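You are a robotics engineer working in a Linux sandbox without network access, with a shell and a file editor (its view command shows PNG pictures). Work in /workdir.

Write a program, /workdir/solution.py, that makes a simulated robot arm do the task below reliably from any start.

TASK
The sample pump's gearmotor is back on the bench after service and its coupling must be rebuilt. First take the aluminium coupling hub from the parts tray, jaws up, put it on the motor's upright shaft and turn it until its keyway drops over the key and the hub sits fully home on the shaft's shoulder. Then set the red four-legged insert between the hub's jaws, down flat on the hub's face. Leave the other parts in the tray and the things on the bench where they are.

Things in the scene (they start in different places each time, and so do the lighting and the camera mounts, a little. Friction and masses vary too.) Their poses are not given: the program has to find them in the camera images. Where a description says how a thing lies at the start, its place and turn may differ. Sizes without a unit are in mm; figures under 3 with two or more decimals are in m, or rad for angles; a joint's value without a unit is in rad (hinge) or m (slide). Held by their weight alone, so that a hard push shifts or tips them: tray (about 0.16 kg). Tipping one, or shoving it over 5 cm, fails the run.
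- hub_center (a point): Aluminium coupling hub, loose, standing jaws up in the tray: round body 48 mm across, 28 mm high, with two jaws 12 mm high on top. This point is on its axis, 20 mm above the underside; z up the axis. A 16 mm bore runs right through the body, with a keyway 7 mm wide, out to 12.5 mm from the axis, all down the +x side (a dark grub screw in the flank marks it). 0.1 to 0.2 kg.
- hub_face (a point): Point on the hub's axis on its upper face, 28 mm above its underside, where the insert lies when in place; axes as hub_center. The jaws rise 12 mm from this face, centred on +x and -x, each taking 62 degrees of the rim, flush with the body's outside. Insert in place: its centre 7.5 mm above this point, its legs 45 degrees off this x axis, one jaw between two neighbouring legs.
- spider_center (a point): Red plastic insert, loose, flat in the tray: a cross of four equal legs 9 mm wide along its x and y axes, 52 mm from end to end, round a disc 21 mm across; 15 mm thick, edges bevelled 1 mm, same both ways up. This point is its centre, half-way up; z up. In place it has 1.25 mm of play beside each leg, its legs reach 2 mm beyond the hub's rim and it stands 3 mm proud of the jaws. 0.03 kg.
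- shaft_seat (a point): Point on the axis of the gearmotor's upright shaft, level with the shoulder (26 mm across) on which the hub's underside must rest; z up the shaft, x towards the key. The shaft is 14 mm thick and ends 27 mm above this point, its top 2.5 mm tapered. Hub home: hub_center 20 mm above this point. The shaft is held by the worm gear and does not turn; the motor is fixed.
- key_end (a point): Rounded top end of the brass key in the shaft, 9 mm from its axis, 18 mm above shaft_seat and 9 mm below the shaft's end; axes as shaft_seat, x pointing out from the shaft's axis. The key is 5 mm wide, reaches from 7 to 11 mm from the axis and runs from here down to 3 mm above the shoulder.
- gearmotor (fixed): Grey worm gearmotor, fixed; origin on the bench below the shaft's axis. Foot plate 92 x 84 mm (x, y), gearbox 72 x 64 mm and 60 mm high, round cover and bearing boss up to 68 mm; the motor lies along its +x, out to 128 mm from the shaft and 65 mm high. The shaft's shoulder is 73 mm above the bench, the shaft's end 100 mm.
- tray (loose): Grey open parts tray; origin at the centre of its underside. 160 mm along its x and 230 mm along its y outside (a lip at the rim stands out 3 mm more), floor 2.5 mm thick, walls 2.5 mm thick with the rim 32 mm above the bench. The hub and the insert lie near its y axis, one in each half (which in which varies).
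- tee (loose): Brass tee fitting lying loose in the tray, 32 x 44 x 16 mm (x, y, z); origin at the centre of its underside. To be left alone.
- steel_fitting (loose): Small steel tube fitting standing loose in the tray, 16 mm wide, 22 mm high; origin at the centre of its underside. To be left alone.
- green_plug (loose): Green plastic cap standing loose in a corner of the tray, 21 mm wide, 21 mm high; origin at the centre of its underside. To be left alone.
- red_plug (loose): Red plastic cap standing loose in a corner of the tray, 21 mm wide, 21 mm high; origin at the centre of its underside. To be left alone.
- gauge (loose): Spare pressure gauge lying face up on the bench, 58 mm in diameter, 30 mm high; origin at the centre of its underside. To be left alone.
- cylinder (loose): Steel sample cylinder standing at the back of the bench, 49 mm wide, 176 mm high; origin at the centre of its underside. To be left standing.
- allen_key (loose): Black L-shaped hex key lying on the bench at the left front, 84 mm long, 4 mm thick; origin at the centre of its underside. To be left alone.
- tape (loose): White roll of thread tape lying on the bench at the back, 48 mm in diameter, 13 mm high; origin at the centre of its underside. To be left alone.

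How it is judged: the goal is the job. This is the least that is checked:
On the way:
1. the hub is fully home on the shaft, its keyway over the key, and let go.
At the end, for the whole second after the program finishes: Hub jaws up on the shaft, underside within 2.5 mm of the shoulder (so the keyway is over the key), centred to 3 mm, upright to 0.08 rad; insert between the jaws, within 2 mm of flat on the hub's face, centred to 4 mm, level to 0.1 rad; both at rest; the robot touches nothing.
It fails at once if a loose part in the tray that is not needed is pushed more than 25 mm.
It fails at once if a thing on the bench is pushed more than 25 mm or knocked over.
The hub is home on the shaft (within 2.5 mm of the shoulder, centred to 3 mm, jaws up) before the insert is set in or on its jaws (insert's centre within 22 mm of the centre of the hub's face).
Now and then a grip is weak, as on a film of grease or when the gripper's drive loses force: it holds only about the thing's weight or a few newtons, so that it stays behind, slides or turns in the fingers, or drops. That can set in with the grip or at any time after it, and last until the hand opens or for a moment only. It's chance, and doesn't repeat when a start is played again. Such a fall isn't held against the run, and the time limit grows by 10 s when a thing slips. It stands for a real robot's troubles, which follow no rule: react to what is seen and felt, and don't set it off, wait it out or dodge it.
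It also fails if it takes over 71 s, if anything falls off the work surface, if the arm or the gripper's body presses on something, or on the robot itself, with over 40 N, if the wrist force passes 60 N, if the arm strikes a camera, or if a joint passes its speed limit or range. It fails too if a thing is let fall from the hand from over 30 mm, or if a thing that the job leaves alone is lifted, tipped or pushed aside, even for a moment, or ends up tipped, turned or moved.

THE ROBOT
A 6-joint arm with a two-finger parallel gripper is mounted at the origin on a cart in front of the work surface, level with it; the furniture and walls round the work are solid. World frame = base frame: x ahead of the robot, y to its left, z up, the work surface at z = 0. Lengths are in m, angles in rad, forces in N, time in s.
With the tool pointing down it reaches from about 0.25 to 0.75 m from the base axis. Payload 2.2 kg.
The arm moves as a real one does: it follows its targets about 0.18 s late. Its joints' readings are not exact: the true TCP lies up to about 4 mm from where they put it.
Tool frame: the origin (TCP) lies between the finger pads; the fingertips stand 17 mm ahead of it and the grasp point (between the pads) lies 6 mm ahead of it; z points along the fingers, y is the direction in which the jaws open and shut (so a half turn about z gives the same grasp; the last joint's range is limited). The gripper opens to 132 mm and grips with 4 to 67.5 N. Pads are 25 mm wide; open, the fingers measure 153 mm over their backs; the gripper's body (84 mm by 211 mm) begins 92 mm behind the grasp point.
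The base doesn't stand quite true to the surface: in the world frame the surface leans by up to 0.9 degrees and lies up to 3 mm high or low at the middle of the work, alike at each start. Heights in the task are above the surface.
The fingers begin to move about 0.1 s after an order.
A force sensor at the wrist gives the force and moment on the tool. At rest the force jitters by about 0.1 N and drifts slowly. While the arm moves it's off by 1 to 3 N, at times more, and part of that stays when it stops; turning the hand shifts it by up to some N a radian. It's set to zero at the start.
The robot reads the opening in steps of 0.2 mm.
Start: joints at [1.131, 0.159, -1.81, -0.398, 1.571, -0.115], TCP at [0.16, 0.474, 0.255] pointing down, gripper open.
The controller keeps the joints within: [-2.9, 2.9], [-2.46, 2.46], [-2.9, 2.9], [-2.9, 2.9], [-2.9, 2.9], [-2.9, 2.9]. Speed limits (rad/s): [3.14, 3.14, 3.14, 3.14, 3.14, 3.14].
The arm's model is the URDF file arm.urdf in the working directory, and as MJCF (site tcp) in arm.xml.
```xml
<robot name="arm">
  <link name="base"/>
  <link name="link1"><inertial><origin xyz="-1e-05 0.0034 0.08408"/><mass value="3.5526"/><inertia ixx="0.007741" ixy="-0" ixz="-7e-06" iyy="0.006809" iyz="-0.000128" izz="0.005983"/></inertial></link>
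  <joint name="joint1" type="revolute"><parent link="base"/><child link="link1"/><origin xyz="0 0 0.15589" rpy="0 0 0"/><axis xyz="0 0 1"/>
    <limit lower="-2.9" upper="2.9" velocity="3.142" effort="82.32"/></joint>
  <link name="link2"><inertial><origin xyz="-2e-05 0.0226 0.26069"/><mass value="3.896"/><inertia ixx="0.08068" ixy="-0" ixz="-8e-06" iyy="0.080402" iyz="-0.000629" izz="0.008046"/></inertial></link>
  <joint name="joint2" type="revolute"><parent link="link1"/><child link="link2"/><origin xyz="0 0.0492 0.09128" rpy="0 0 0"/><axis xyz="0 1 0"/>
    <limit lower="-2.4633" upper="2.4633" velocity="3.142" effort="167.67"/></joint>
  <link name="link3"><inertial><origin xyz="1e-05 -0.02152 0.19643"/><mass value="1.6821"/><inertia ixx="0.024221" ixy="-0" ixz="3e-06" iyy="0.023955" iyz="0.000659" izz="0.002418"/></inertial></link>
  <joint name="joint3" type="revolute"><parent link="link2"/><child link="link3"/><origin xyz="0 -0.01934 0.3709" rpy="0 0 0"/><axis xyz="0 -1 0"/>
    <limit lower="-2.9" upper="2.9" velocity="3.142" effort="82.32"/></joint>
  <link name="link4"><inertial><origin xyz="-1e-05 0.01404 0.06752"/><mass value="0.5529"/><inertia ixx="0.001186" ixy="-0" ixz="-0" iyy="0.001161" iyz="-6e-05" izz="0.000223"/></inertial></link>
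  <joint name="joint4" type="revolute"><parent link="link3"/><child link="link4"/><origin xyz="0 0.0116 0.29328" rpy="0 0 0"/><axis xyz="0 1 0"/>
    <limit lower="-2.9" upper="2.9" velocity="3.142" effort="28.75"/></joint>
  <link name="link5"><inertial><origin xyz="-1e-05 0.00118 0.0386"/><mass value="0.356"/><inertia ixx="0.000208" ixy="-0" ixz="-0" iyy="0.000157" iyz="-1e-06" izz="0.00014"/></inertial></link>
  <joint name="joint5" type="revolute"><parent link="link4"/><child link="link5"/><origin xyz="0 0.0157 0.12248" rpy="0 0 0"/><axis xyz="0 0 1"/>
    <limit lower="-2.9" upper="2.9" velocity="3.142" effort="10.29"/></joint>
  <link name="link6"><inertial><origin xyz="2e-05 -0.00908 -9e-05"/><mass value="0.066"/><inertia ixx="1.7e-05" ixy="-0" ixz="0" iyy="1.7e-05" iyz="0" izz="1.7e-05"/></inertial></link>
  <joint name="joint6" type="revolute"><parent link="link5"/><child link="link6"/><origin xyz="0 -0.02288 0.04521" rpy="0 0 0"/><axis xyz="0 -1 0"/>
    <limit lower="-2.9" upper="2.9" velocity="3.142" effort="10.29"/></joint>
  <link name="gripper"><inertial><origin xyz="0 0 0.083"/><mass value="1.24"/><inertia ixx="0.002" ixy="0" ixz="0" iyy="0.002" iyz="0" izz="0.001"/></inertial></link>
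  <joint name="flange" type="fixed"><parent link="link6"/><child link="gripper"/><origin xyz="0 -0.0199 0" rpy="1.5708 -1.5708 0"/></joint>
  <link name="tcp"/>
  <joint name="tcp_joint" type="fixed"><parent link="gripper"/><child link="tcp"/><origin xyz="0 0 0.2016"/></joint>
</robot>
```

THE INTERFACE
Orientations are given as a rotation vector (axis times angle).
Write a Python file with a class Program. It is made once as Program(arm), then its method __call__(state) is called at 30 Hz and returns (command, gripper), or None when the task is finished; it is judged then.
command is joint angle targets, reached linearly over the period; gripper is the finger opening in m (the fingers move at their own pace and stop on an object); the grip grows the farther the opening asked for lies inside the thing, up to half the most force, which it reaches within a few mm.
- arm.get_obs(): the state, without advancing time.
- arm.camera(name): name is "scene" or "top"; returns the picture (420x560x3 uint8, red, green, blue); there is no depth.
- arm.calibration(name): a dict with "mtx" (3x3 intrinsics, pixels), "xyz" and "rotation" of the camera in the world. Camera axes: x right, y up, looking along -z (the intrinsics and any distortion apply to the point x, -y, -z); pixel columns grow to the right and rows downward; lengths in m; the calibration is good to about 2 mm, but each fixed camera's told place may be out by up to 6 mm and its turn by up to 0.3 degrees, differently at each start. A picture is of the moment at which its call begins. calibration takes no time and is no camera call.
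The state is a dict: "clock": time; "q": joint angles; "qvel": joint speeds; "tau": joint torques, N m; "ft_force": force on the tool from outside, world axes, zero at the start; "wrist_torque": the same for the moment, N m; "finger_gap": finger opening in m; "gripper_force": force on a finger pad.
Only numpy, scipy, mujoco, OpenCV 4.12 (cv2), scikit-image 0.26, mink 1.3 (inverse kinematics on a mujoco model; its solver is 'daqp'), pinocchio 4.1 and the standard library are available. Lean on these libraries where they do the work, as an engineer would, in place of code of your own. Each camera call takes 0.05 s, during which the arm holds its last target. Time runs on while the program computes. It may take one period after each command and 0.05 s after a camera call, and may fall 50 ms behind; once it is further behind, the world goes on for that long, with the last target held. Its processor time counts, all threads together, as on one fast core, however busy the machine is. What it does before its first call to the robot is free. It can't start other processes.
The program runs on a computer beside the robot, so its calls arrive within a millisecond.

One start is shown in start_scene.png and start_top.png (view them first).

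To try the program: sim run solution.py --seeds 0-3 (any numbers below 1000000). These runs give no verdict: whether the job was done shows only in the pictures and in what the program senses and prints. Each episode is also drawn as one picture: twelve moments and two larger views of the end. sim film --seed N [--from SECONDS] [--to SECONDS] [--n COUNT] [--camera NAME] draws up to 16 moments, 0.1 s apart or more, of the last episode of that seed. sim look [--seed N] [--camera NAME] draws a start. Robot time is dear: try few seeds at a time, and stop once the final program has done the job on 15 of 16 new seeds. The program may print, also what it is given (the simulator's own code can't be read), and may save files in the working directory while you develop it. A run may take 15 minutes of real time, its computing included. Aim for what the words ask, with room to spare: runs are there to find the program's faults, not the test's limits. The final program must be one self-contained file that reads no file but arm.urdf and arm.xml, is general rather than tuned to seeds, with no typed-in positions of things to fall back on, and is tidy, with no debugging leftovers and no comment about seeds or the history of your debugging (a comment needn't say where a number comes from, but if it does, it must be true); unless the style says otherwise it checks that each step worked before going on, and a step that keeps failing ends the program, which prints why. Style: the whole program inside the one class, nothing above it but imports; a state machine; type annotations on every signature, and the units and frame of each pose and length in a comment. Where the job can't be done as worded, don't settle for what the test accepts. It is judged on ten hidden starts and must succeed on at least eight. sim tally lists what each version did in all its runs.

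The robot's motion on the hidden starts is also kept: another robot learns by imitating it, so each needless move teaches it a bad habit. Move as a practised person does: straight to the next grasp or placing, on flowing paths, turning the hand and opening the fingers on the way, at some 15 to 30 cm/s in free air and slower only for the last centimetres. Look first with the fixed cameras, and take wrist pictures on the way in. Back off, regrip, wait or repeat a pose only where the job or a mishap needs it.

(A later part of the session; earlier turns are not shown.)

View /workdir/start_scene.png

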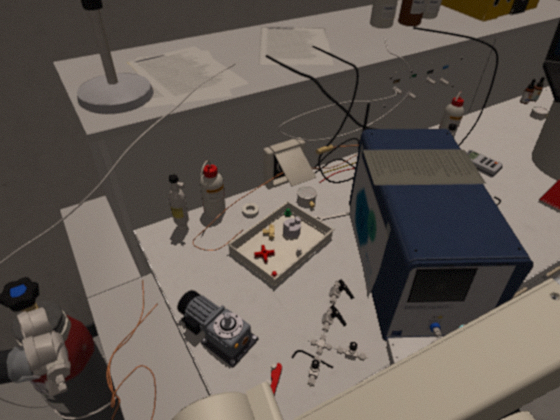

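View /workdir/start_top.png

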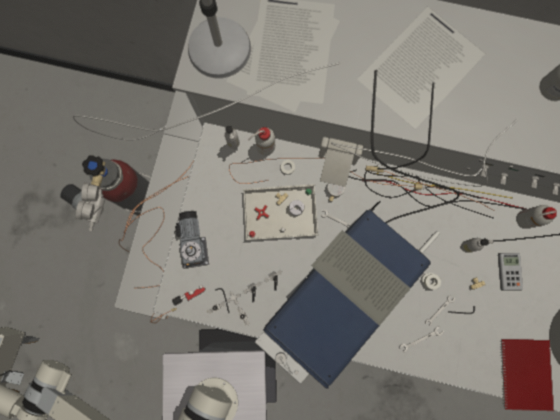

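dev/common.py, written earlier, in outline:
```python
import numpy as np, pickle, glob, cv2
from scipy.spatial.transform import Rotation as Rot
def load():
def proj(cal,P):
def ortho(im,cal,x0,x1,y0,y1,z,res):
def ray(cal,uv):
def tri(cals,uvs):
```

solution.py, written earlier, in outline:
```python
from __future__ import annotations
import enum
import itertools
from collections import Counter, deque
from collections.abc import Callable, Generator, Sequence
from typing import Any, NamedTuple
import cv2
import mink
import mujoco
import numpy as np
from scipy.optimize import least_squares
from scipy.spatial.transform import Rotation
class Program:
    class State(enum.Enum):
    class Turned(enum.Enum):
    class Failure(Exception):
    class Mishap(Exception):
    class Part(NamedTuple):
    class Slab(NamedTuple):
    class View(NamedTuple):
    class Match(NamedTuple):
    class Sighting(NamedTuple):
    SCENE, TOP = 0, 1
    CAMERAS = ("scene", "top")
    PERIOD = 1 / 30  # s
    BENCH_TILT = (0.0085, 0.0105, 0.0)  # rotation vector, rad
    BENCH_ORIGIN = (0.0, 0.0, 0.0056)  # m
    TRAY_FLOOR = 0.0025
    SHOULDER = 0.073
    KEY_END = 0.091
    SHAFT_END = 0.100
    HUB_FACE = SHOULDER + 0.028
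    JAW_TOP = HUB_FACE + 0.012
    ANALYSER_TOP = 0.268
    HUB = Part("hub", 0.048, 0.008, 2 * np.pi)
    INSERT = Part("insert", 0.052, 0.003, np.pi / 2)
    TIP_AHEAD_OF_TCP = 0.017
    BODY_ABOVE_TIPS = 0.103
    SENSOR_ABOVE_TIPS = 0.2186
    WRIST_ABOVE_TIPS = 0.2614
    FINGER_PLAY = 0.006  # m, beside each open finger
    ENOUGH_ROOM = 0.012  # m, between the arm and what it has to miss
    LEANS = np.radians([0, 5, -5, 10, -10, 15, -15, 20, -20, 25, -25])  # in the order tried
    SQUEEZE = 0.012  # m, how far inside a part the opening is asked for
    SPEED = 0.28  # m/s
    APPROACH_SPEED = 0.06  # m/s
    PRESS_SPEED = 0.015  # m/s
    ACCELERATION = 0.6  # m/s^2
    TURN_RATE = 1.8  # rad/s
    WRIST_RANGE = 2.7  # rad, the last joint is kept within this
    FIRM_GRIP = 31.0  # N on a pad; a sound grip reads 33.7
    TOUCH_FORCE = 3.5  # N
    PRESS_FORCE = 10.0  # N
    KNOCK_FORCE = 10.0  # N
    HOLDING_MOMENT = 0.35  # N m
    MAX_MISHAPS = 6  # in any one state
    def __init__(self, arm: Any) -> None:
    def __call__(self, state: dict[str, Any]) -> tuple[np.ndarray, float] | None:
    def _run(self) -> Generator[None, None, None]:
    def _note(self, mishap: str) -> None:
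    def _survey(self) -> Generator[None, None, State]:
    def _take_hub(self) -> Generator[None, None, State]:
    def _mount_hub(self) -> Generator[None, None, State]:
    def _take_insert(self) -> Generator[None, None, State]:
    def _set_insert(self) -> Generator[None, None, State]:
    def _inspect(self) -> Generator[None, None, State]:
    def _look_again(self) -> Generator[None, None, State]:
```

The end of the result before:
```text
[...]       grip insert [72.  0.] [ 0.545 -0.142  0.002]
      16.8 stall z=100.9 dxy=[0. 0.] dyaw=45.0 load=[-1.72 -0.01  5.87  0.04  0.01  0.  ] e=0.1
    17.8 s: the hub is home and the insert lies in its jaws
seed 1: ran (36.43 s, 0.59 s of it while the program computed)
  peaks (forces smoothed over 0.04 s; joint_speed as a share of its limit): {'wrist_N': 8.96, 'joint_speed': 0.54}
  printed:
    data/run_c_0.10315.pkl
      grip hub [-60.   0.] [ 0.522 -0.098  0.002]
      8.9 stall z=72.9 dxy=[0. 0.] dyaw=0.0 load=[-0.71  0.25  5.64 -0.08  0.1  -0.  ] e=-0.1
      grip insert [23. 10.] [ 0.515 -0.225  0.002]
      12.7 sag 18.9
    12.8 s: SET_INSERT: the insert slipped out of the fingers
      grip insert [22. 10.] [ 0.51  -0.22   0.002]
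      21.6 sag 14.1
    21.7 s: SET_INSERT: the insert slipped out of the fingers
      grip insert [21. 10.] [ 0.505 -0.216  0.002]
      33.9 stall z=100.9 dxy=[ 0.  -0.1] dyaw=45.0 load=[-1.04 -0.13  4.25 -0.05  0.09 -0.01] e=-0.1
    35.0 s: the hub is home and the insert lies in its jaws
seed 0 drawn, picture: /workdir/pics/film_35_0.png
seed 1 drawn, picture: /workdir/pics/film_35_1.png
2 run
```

```bash
cd /workdir; python - <<'E'
import sys; sys.path[:0]=['dev']
from common import *
np.set_printoptions(precision=1,suppress=True,linewidth=200)
for f,ws in (('data/run_c_0.10315.pkl',[(11.9,12.9),(20.9,21.8),(30.0,30.8)]),('data/run_c_0.07380.pkl',[(13.0,14.2)])):
  R=pickle.load(open(f,'rb'))
  for a,b in ws:
    print(); p0=None
    for l in R['rec']:
        if a<l['clock']<b:
            if p0 is None: p0=l['target'][:2]
            print(f"{l['clock']:5.2f} {l['state']:11s}",(l['hand'][:2]-p0)*1e3,f"z {l['hand'][2]*1e3:.1f} tgt {l['target'][2]*1e3:.1f}",'F',l['ft_force'],'Tz',l['wrist_torque'][2].round(2),f"gap {l['finger_gap']*1e3:.1f} {l['gripper_force']:.1f}")
E
sim film --seed 1 --from 12.0 --to 14.0 --n 6
```

```text

11.93 TAKE_INSERT [0.4 0.1] z 20.6 tgt 10.8 F [-3.2 -0.7  0.8] Tz -0.01 gap 64.0 0.0
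11.96 TAKE_INSERT [0.2 0.1] z 18.7 tgt 9.9 F [-3.  -0.7  0.9] Tz -0.0 gap 64.0 0.0
11.99 TAKE_INSERT [0.1 0.1] z 16.9 tgt 9.2 F [-3.  -1.2  0.2] Tz 0.0 gap 64.0 0.0
12.03 TAKE_INSERT [0.1 0. ] z 15.3 tgt 8.6 F [-2.8 -1.   0.3] Tz -0.01 gap 64.0 0.0
12.06 TAKE_INSERT [0. 0.] z 13.9 tgt 8.0 F [-3.3 -0.5  0.6] Tz -0.01 gap 64.0 0.0
12.09 TAKE_INSERT [-0.  0.] z 12.6 tgt 7.8 F [-3.  -0.6  0.1] Tz -0.0 gap 64.0 0.0
12.12 TAKE_INSERT [-0.1  0. ] z 11.5 tgt 7.8 F [-3.  -0.6 -0. ] Tz -0.01 gap 64.0 0.0
12.21 TAKE_INSERT [-0.1  0. ] z 9.5 tgt 7.8 F [-3.4 -0.2  0.5] Tz -0.0 gap 64.0 0.0
12.24 TAKE_INSERT [-0.1  0. ] z 9.0 tgt 7.8 F [-3.6 -0.3  0.7] Tz -0.0 gap 64.0 0.0
12.28 TAKE_INSERT [-0.1 -0. ] z 8.6 tgt 7.8 F [-3.5 -0.4  0.3] Tz -0.0 gap 64.0 0.0
12.31 TAKE_INSERT [-0.1 -0. ] z 8.3 tgt 7.8 F [-3.4 -0.4  0.6] Tz 0.0 gap 62.8 0.0
12.34 TAKE_INSERT [-0. -0.] z 8.2 tgt 7.8 F [-3.4 -0.7  0.5] Tz -0.0 gap 60.6 0.0
12.38 TAKE_INSERT [ 0.  -0.1] z 8.1 tgt 7.8 F [-3.6 -0.7  0.5] Tz 0.0 gap 58.3 0.0
12.41 TAKE_INSERT [ 0.1 -0.1] z 8.0 tgt 7.8 F [-3.7 -0.7  0.8] Tz -0.0 gap 55.8 0.0
12.44 TAKE_INSERT [ 0.1 -0.1] z 8.0 tgt 7.8 F [-3.3 -0.6  0.9] Tz -0.01 gap 53.2 0.0
12.47 SET_INSERT  [ 0.1 -0.1] z 8.0 tgt 9.2 F [-3.6 -0.5  1.3] Tz -0.01 gap 51.3 33.8
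12.51 SET_INSERT  [ 0.1 -0.1] z 8.0 tgt 10.6 F [-3.7 -0.4  1.5] Tz -0.01 gap 51.3 33.8
12.54 SET_INSERT  [ 0.1 -0.1] z 8.0 tgt 12.9 F [-3.8 -0.5  1.3] Tz -0.01 gap 51.3 33.8
12.57 SET_INSERT  [ 0.1 -0.1] z 8.0 tgt 15.8 F [-3.7 -0.4  1.6] Tz -0.01 gap 51.3 33.7
12.61 SET_INSERT  [ 0.1 -0.1] z 8.0 tgt 19.4 F [-3.7 -0.3  1.5] Tz -0.01 gap 51.3 33.8
12.64 SET_INSERT  [ 0.1 -0.1] z 8.0 tgt 23.7 F [-3.8 -0.5  1.5] Tz -0.01 gap 51.3 33.8
12.68 SET_INSERT  [-0.2  0. ] z 8.0 tgt 28.6 F [-2.8 -0.7  1.4] Tz 0.02 gap 51.5 18.9
12.71 SET_INSERT  [-1.1  0.5] z 8.4 tgt 34.2 F [-3.5 -0.9 -0.2] Tz -0.01 gap 51.9 5.9
12.74 SET_INSERT  [-2.2  1. ] z 9.7 tgt 40.5 F [-4.  -1.1 -0.3] Tz -0.0 gap 51.9 2.9
12.78 SET_INSERT  [-3.1  1.5] z 12.1 tgt 47.4 F [-3.6 -0.8 -0.5] Tz 0.0 gap 51.9 2.5
12.81 SET_INSERT  [-3.9  1.9] z 15.3 tgt 55.0 F [-3.8 -0.1 -1.2] Tz -0.0 gap 51.3 1.9
12.84 LOOK_AGAIN  [-4.2  2. ] z 19.5 tgt 20.9 F [-3.2  0.  -0.2] Tz -0.01 gap 45.8 0.0
12.88 LOOK_AGAIN  [-4.2  2. ] z 24.6 tgt 22.3 F [-3.4 -0.6 -0.7] Tz -0.0 gap 42.8 0.0

20.91 TAKE_INSERT [-0.   0.1] z 14.6 tgt 8.3 F [-4.1 -0.9 -0.1] Tz 0.0 gap 64.0 0.0
20.94 TAKE_INSERT [-0.1  0.1] z 13.3 tgt 7.8 F [-3.6 -0.3  0.1] Tz 0.0 gap 64.0 0.0
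20.98 TAKE_INSERT [-0.1  0. ] z 12.1 tgt 7.8 F [-3.2 -0.5  0.4] Tz -0.0 gap 64.0 0.0
21.01 TAKE_INSERT [-0.1  0. ] z 11.1 tgt 7.8 F [-3.3 -0.1  0.4] Tz -0.01 gap 64.0 0.0
21.09 TAKE_INSERT [-0.1  0. ] z 9.2 tgt 7.8 F [-3.4 -0.9  0.3] Tz -0.02 gap 64.0 0.0
21.12 TAKE_INSERT [-0.1  0. ] z 8.7 tgt 7.8 F [-3.5 -0.7  0.3] Tz -0.01 gap 64.0 0.0
21.16 TAKE_INSERT [-0.1  0. ] z 8.4 tgt 7.8 F [-3.3 -0.8  0. ] Tz -0.01 gap 64.0 0.0
21.19 TAKE_INSERT [-0. -0.] z 8.2 tgt 7.8 F [-3.1 -0.6  0.2] Tz -0.01 gap 62.8 0.0
21.23 TAKE_INSERT [-0. -0.] z 8.1 tgt 7.8 F [-3.3 -0.9 -0.1] Tz -0.01 gap 60.6 0.0
21.26 TAKE_INSERT [ 0. -0.] z 8.1 tgt 7.8 F [-3.2 -0.6  0.2] Tz -0.01 gap 58.3 0.0
21.29 TAKE_INSERT [ 0.1 -0.1] z 8.0 tgt 7.8 F [-3.  -0.5  0.5] Tz -0.0 gap 55.8 0.0
21.32 TAKE_INSERT [ 0.1 -0.1] z 8.0 tgt 7.8 F [-3.2 -0.5  0.3] Tz -0.01 gap 53.2 0.0
21.36 SET_INSERT  [ 0.1 -0.1] z 8.0 tgt 9.2 F [-3.3 -0.5  0.6] Tz -0.01 gap 51.3 33.8
21.39 SET_INSERT  [ 0.1 -0.1] z 8.0 tgt 10.6 F [-3.6 -0.6  1. ] Tz -0.01 gap 51.3 33.8
21.43 SET_INSERT  [ 0.1 -0.1] z 8.0 tgt 12.9 F [-3.4 -0.6  1. ] Tz -0.01 gap 51.3 33.8
21.46 SET_INSERT  [ 0.1 -0.1] z 8.0 tgt 15.8 F [-3.7 -0.4  1. ] Tz -0.01 gap 51.3 33.8
21.49 SET_INSERT  [ 0.1 -0.1] z 8.0 tgt 19.4 F [-3.6 -0.5  0.9] Tz -0.02 gap 51.3 33.8
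21.52 SET_INSERT  [ 0.1 -0.1] z 8.0 tgt 23.7 F [-3.4 -0.6  1. ] Tz -0.01 gap 51.3 33.8
21.56 SET_INSERT  [-0.2  0.1] z 8.0 tgt 28.6 F [-2.9 -1.2  0.4] Tz 0.01 gap 51.5 14.1
21.59 SET_INSERT  [-1.2  0.5] z 8.4 tgt 34.2 F [-3.3 -0.8 -1. ] Tz -0.01 gap 51.9 4.6
21.62 SET_INSERT  [-2.2  1. ] z 9.8 tgt 40.5 F [-4.1 -1.3 -1.6] Tz -0.01 gap 51.9 2.9
21.66 SET_INSERT  [-3.2  1.5] z 12.1 tgt 47.4 F [-3.4 -0.3 -0.5] Tz -0.0 gap 51.9 2.6
21.69 SET_INSERT  [-4.   1.9] z 15.3 tgt 55.0 F [-3.9 -0.2 -0.5] Tz -0.0 gap 51.1 2.1
21.73 LOOK_AGAIN  [-4.3  2.1] z 19.6 tgt 21.0 F [-3.6 -1.3  0.8] Tz -0.01 gap 45.8 0.0
21.76 LOOK_AGAIN  [-4.2  2. ] z 24.6 tgt 22.4 F [-3.4 -0.6 -0. ] Tz -0.01 gap 42.8 0.0
21.79 LOOK_AGAIN  [-3.2  1.6] z 29.9 tgt 24.7 F [-3.8  0.2  3.1] Tz -0.01 gap 41.3 0.0

30.01 TAKE_INSERT [-0.1  0. ] z 8.3 tgt 7.8 F [-3.5 -0.3  0.7] Tz -0.0 gap 62.8 0.0
30.04 TAKE_INSERT [-0. -0.] z 8.2 tgt 7.8 F [-3.5 -0.6  0.6] Tz -0.01 gap 60.6 0.0
30.07 TAKE_INSERT [ 0. -0.] z 8.1 tgt 7.8 F [-3.6 -0.6  0.8] Tz -0.02 gap 58.3 0.0
30.11 TAKE_INSERT [ 0.  -0.1] z 8.0 tgt 7.8 F [-3.9 -0.6  0.9] Tz -0.01 gap 55.8 0.0
30.14 TAKE_INSERT [ 0.1 -0.1] z 8.0 tgt 7.8 F [-3.9 -0.4  0.6] Tz -0.01 gap 53.2 0.0
30.18 SET_INSERT  [ 0.1 -0.1] z 8.0 tgt 9.2 F [-3.9 -0.2  1. ] Tz -0.01 gap 51.3 33.8
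30.21 SET_INSERT  [ 0.1 -0.1] z 8.0 tgt 10.6 F [-4.  -0.3  1. ] Tz -0.01 gap 51.3 33.8
30.24 SET_INSERT  [ 0.1 -0.1] z 8.0 tgt 12.9 F [-4.  -0.1  0.9] Tz -0.01 gap 51.3 33.8
30.27 SET_INSERT  [ 0.1 -0.1] z 8.0 tgt 15.8 F [-4.  -0.5  1.2] Tz -0.0 gap 51.3 33.8
30.31 SET_INSERT  [ 0.1 -0.1] z 8.0 tgt 19.4 F [-4.1 -0.4  1.2] Tz -0.0 gap 51.3 33.7
30.34 SET_INSERT  [ 0.1 -0.1] z 8.0 tgt 23.7 F [-3.9 -0.2  1.1] Tz -0.01 gap 51.3 33.7
30.38 SET_INSERT  [-0.2  0.1] z 8.0 tgt 28.6 F [-2.8 -0.6  0.5] Tz 0.01 gap 51.3 33.8
30.41 SET_INSERT  [-1.2  0.5] z 8.5 tgt 34.2 F [-2.9 -0.  -1.2] Tz -0.01 gap 51.3 33.8
30.44 SET_INSERT  [-2.3  1.1] z 9.8 tgt 40.5 F [-2.7 -0.3 -0.9] Tz -0.0 gap 51.3 33.7
30.48 SET_INSERT  [-3.2  1.5] z 12.2 tgt 47.4 F [-2.9 -0.4 -0.6] Tz 0.0 gap 51.3 33.7
30.51 SET_INSERT  [-4.   1.9] z 15.4 tgt 55.0 F [-3.8 -0.6 -1.5] Tz -0.02 gap 51.3 33.7
30.54 SET_INSERT  [-4.3  2.1] z 19.6 tgt 63.3 F [-4.  -0.9 -1.3] Tz -0.02 gap 51.3 33.7
30.57 SET_INSERT  [-4.3  2.1] z 24.6 tgt 72.2 F [-2.5 -0.8 -1.1] Tz -0.01 gap 51.3 33.7
30.61 SET_INSERT  [-4.1  2. ] z 30.2 tgt 81.6 F [-3.3 -0.4  0.3] Tz -0.01 gap 51.3 33.8
30.64 SET_INSERT  [-3.8  1.9] z 36.5 tgt 90.9 F [-3.6 -0.1  0.2] Tz -0.01 gap 51.3 33.7
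30.68 SET_INSERT  [-3.6  1.8] z 43.3 tgt 100.3 F [-3.4 -0.4 -0.3] Tz -0.0 gap 51.3 33.8
30.71 SET_INSERT  [-3.5  1.8] z 50.6 tgt 109.5 F [-4.5 -0.6 -0. ] Tz -0.01 gap 51.3 33.8
30.74 SET_INSERT  [-3.3  1.7] z 58.5 tgt 118.7 F [-4.6 -0.7 -0.7] Tz -0.01 gap 51.3 33.7
30.77 SET_INSERT  [-3.1  1.6] z 66.8 tgt 127.6 F [-5.7 -0.8 -0. ] Tz -0.01 gap 51.3 33.7

13.01 TAKE_INSERT [-0.1  0. ] z 10.9 tgt 9.9 F [ 3.6 -2.3 -0.3] Tz -0.14 gap 64.0 0.0
13.04 TAKE_INSERT [-0.1  0. ] z 10.6 tgt 9.9 F [ 3.2 -2.4 -0.4] Tz -0.15 gap 64.0 0.0
13.07 TAKE_INSERT [-0. -0.] z 10.4 tgt 9.9 F [ 3.6 -2.  -0.3] Tz -0.14 gap 62.8 0.0
13.11 TAKE_INSERT [-0. -0.] z 10.3 tgt 9.9 F [ 3.4 -2.3 -0.1] Tz -0.14 gap 60.6 0.0
13.14 TAKE_INSERT [ 0.  -0.1] z 10.2 tgt 9.9 F [ 3.5 -2.1 -0. ] Tz -0.15 gap 58.3 0.0
13.18 TAKE_INSERT [ 0.1 -0.1] z 10.2 tgt 9.9 F [ 3.2 -2.2  0.3] Tz -0.15 gap 55.8 0.0
13.21 TAKE_INSERT [ 0.1 -0.1] z 10.2 tgt 9.9 F [ 3.4 -2.4  0.1] Tz -0.13 gap 53.2 0.1
13.24 SET_INSERT  [ 0.1 -0.1] z 10.2 tgt 11.4 F [ 3.3 -2.3  0.7] Tz -0.16 gap 51.1 33.9
13.28 SET_INSERT  [ 0.1 -0.1] z 10.2 tgt 12.8 F [ 3.  -2.1  0.8] Tz -0.17 gap 51.1 33.8
13.31 SET_INSERT  [ 0.1 -0.1] z 10.2 tgt 15.1 F [ 3.4 -2.1  0.8] Tz -0.16 gap 51.1 33.8
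13.34 SET_INSERT  [ 0.1 -0.1] z 10.2 tgt 18.0 F [ 3.2 -2.2  0.8] Tz -0.16 gap 51.1 33.7
13.38 SET_INSERT  [ 0.1 -0.1] z 10.2 tgt 21.6 F [ 3.2 -2.   0.7] Tz -0.16 gap 51.1 33.8
13.41 SET_INSERT  [ 0.1 -0.1] z 10.2 tgt 25.8 F [ 3.3 -2.2  0.9] Tz -0.17 gap 51.1 33.8
13.44 SET_INSERT  [-0.2  0. ] z 10.2 tgt 30.8 F [ 3.8 -2.6  0.1] Tz -0.11 gap 51.5 10.6
13.47 SET_INSERT  [-1.   0.5] z 10.6 tgt 36.4 F [ 4.1 -2.7 -1.2] Tz -0.16 gap 51.7 4.6
13.51 SET_INSERT  [-2.   0.9] z 12.0 tgt 42.6 F [ 3.2 -2.3 -1.4] Tz -0.15 gap 51.9 3.7
13.54 SET_INSERT  [-2.8  1.3] z 14.3 tgt 49.6 F [ 3.7 -2.8 -0.9] Tz -0.14 gap 51.9 3.5
13.57 SET_INSERT  [-3.5  1.7] z 17.6 tgt 57.2 F [ 3.8 -2.5 -1.4] Tz -0.14 gap 51.9 3.5
13.61 SET_INSERT  [-4.  2.] z 21.8 tgt 65.5 F [ 3.  -2.7 -1.5] Tz -0.16 gap 51.9 3.4
13.64 SET_INSERT  [-4.1  2. ] z 26.7 tgt 74.4 F [ 3.2 -2.9 -1. ] Tz -0.15 gap 51.9 3.4
13.68 SET_INSERT  [-4.  2.] z 32.4 tgt 83.8 F [ 3.  -2.3 -1.3] Tz -0.14 gap 51.9 3.4
13.71 SET_INSERT  [-3.7  1.9] z 38.6 tgt 93.1 F [ 3.3 -2.5 -1.1] Tz -0.15 gap 51.9 3.4
13.74 SET_INSERT  [-3.5  1.8] z 45.5 tgt 102.4 F [ 3.3 -2.5 -1.5] Tz -0.15 gap 51.9 3.4
13.78 SET_INSERT  [-3.4  1.7] z 52.8 tgt 111.7 F [ 3.3 -2.8 -1.4] Tz -0.13 gap 51.9 3.4
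13.81 SET_INSERT  [-3.2  1.7] z 60.7 tgt 120.9 F [ 2.8 -3.1 -1.3] Tz -0.15 gap 51.9 3.4
13.84 SET_INSERT  [-3.   1.6] z 69.1 tgt 129.8 F [ 4.1 -3.4 -2.1] Tz -0.14 gap 51.9 3.4
13.88 SET_INSERT  [-2.8  1.5] z 77.7 tgt 138.2 F [ 3.8 -2.  -1.3] Tz -0.15 gap 51.9 3.4
13.91 SET_INSERT  [-2.6  1.5] z 86.6 tgt 145.7 F [ 3.9 -2.4  0.1] Tz -0.15 gap 51.9 3.4
13.94 SET_INSERT  [-2.5  1.5] z 95.6 tgt 152.1 F [ 3.1 -1.8 -0.7] Tz -0.16 gap 51.9 3.4
13.97 SET_INSERT  [-2.4  1.6] z 104.5 tgt 157.2 F [ 1.8 -3.3 -0. ] Tz -0.12 gap 51.9 3.4
14.01 SET_INSERT  [-2.   2.7] z 113.4 tgt 160.9 F [ 2.2 -3.5 -1.1] Tz -0.14 gap 51.9 3.4
14.04 SET_INSERT  [-1.1  4.8] z 121.8 tgt 163.5 F [ 1.8 -4.1 -0.9] Tz -0.13 gap 51.9 3.4
14.07 SET_INSERT  [0.2 8.1] z 129.8 tgt 165.0 F [ 2.  -4.9 -0.1] Tz -0.12 gap 51.9 3.4
14.11 SET_INSERT  [ 1.9 12.5] z 137.0 tgt 165.6 F [ 2.9 -4.1  1.4] Tz -0.13 gap 51.9 3.4
14.14 SET_INSERT  [ 4.1 18. ] z 143.2 tgt 165.7 F [ 3.6 -3.8  0.9] Tz -0.13 gap 51.9 3.4
14.18 SET_INSERT  [ 6.4 24.5] z 148.3 tgt 165.7 F [ 3.6 -4.6  1. ] Tz -0.13 gap 51.9 3.4
picture: /workdir/pics/part_3_1.png
```

```bash
cd /workdir; cat > dev/t_mounted.py <<'E'
import sys; sys.path[:0]=['dev','.']
from common import *
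import solution
np.set_printoptions(precision=2,suppress=True,linewidth=200)
def restore(R):
    class Arm:
        def get_obs(s): return R['rec'][0]
        def calibration(s,n): return R['cal'][n=='top']
    P=solution.Program(Arm()); P.corrections=R['corr']; P.landmarks=R['lm']; P.rows=R['rows']; P.mounted=R['mounted']
    P.pictures=[s[2].astype(np.float32) for s in R['shots'][:2]]; P.first_picture=P.pictures[0]; return P
if __name__=='__main__':
  T=[]
  for f in sorted(glob.glob(sys.argv[1])):
    R=pickle.load(open(f,'rb')); P=restore(R); st=lambda t:[l for l in R['rec'] if l['clock']<=t+1e-6][-1]['state']
    sh=[s for s in R['shots'] if s[0]=='scene']; chk=[s for s in sh if st(s[1]['clock'])=='TAKE_INSERT']; fin=[s for s in sh if st(s[1]['clock'])=='INSPECT']
    if not chk or not fin: continue
    v=P._view(0,chk[0][2].astype(np.float32)); ax=P._where('shaft')
    sc=[P._search_hub(v,ax+[0,0,z,0],.003)[1] for z in (.073,.082,.091,.1)]; bare=[P._search_hub(P._view(0),ax+[0,0,z,0],.003)[1] for z in (.073,.082,.091,.1)]
    M=[P._fit(v,P.shapes['hub'],R['mounted']+[0,0,z,0],backdrop=P.first_picture) for z in (0,.018,.027)]; m=M[0]
    v2=P._view(0,fin[0][2].astype(np.float32)); seat=R['mounted']+[0,0,.028,np.pi/4]; p,s=P._search_insert(v2,seat,.015,[seat[3]],cell=.001)
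    print(f[-13:],'ncc',np.array(sc),'bare',np.array(bare),'fit',np.array([x.cost/len(x.seen) for x in M]),((m.pose-R['mounted'])[:2]*1e3),np.degrees(m.pose[3]-R['mounted'][3]).round(1),'| insert',round(s,2),(p-seat)[:2]*1e3)
    u,w=P._project(v,ax[:3]+[0,0,.095]).round().astype(int)
    T.append(np.hstack([cv2.resize(np.clip(x.image[w-30:w+30,u-30:u+30]*1.3,0,255).astype(np.uint8),(300,300),interpolation=cv2.INTER_CUBIC) for x in (v,v2)]))
  T+=[T[0]*0]*(-len(T)%3)
  cv2.imwrite('/tmp/a.png',np.vstack([np.hstack(T[i:i+3]) for i in range(0,len(T),3)])[...,::-1])
E
python dev/t_mounted.py 'data/run_[bc]*'
```

View /tmp/a.png

```text
Traceback (most recent call last):
  File "/workdir/dev/t_mounted.py", line 24, in <module>
    T+=[T[0]*0]*(-len(T)%3)
        ~^^^
IndexError: list index out of range
```

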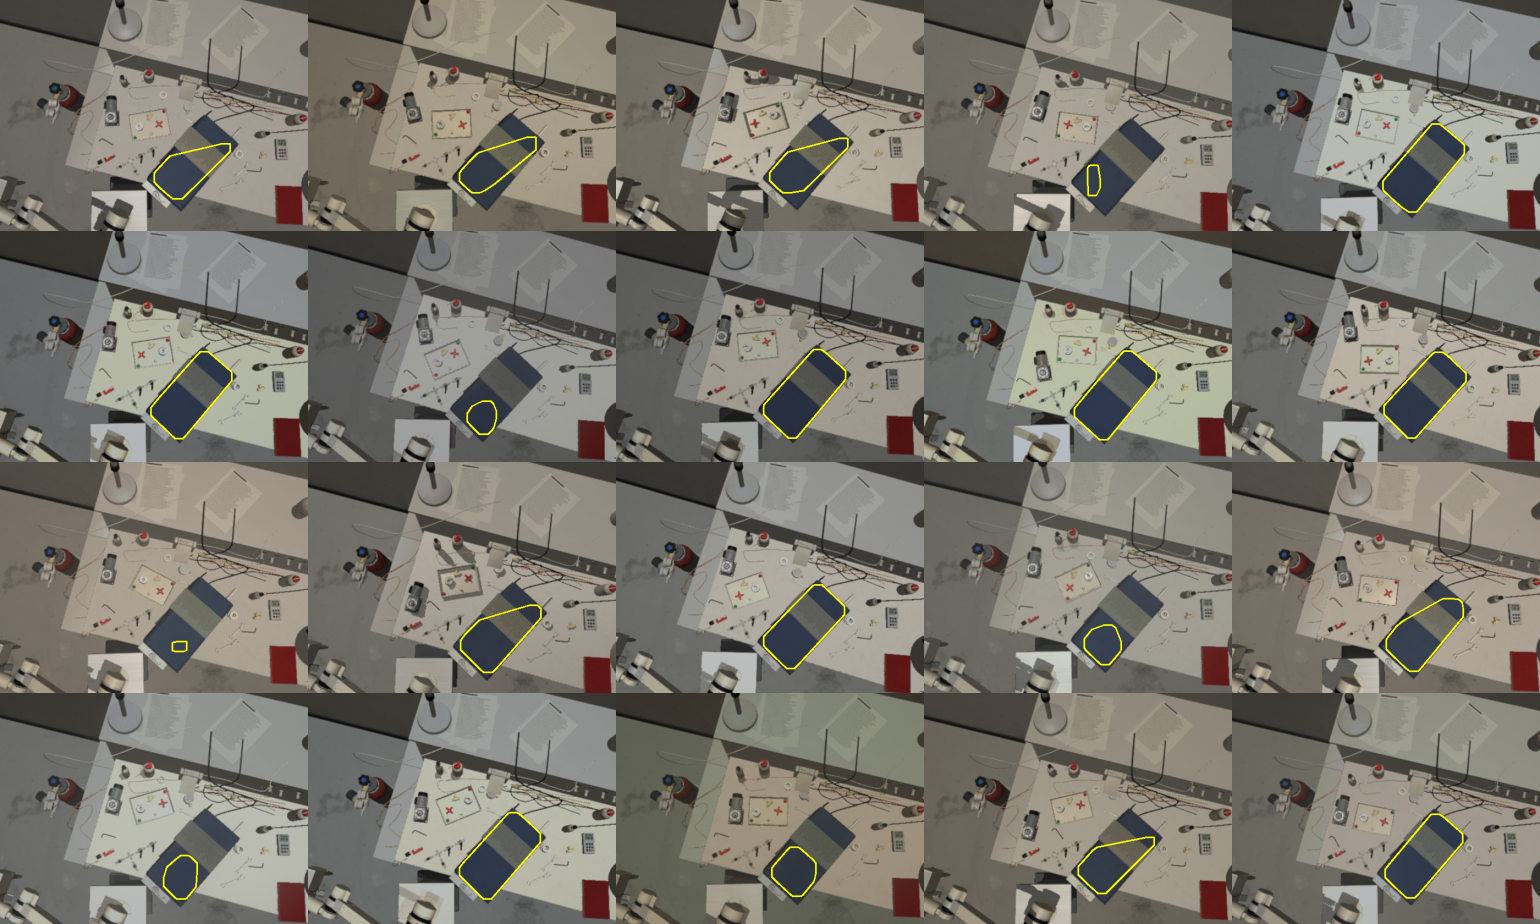

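```bash
cd /workdir; sed -i "s/if l\['clock'\]<=t+1e-6\]\[-1\]/if l['clock']<=t+1e-6 or l is R['rec'][0]][-1]/; s/fin=\[s for s in sh if st(s\[1\]\['clock'\])=='INSPECT'\]/fin=sh[-2:-1]/" dev/t_mounted.py; python dev/t_mounted.py 'data/run_[bc]*'
```

View /tmp/a.png

```text
b_0.07222.pkl ncc [0.71 0.59 0.25 0.05] bare [0.36 0.34 0.23 0.31] fit [0.32 1.15 0.98] [0.04 0.59] 0.2 | insert 0.87 [2. 0.]
b_0.07440.pkl ncc [ 0.43  0.36  0.1  -0.17] bare [0.12 0.19 0.13 0.08] fit [0.66 1.28 1.52] [0.08 0.22] -1.8 | insert 0.91 [2. 0.]
c_0.07380.pkl ncc [ 0.56  0.38  0.04 -0.06] bare [0.28 0.26 0.24 0.27] fit [0.33 1.25 1.1 ] [1.43 0.28] -1.2 | insert 0.87 [1. 0.]
c_0.08351.pkl ncc [ 0.73  0.52  0.15 -0.1 ] bare [0.31 0.29 0.23 0.17] fit [0.56 1.82 1.46] [ 0.54 -0.84] 1.9 | insert 0.86 [ 2. -1.]
c_0.08697.pkl ncc [ 0.66  0.44  0.08 -0.02] bare [0.31 0.27 0.27 0.29] fit [0.44 1.35 1.25] [2.32 0.19] -1.5 | insert 0.85 [ 3. -1.]
c_0.10315.pkl ncc [0.76 0.66 0.47 0.2 ] bare [0.47 0.44 0.37 0.42] fit [0.38 0.96 0.83] [ 0.92 -0.58] 0.2 | insert 0.88 [1. 2.]
```

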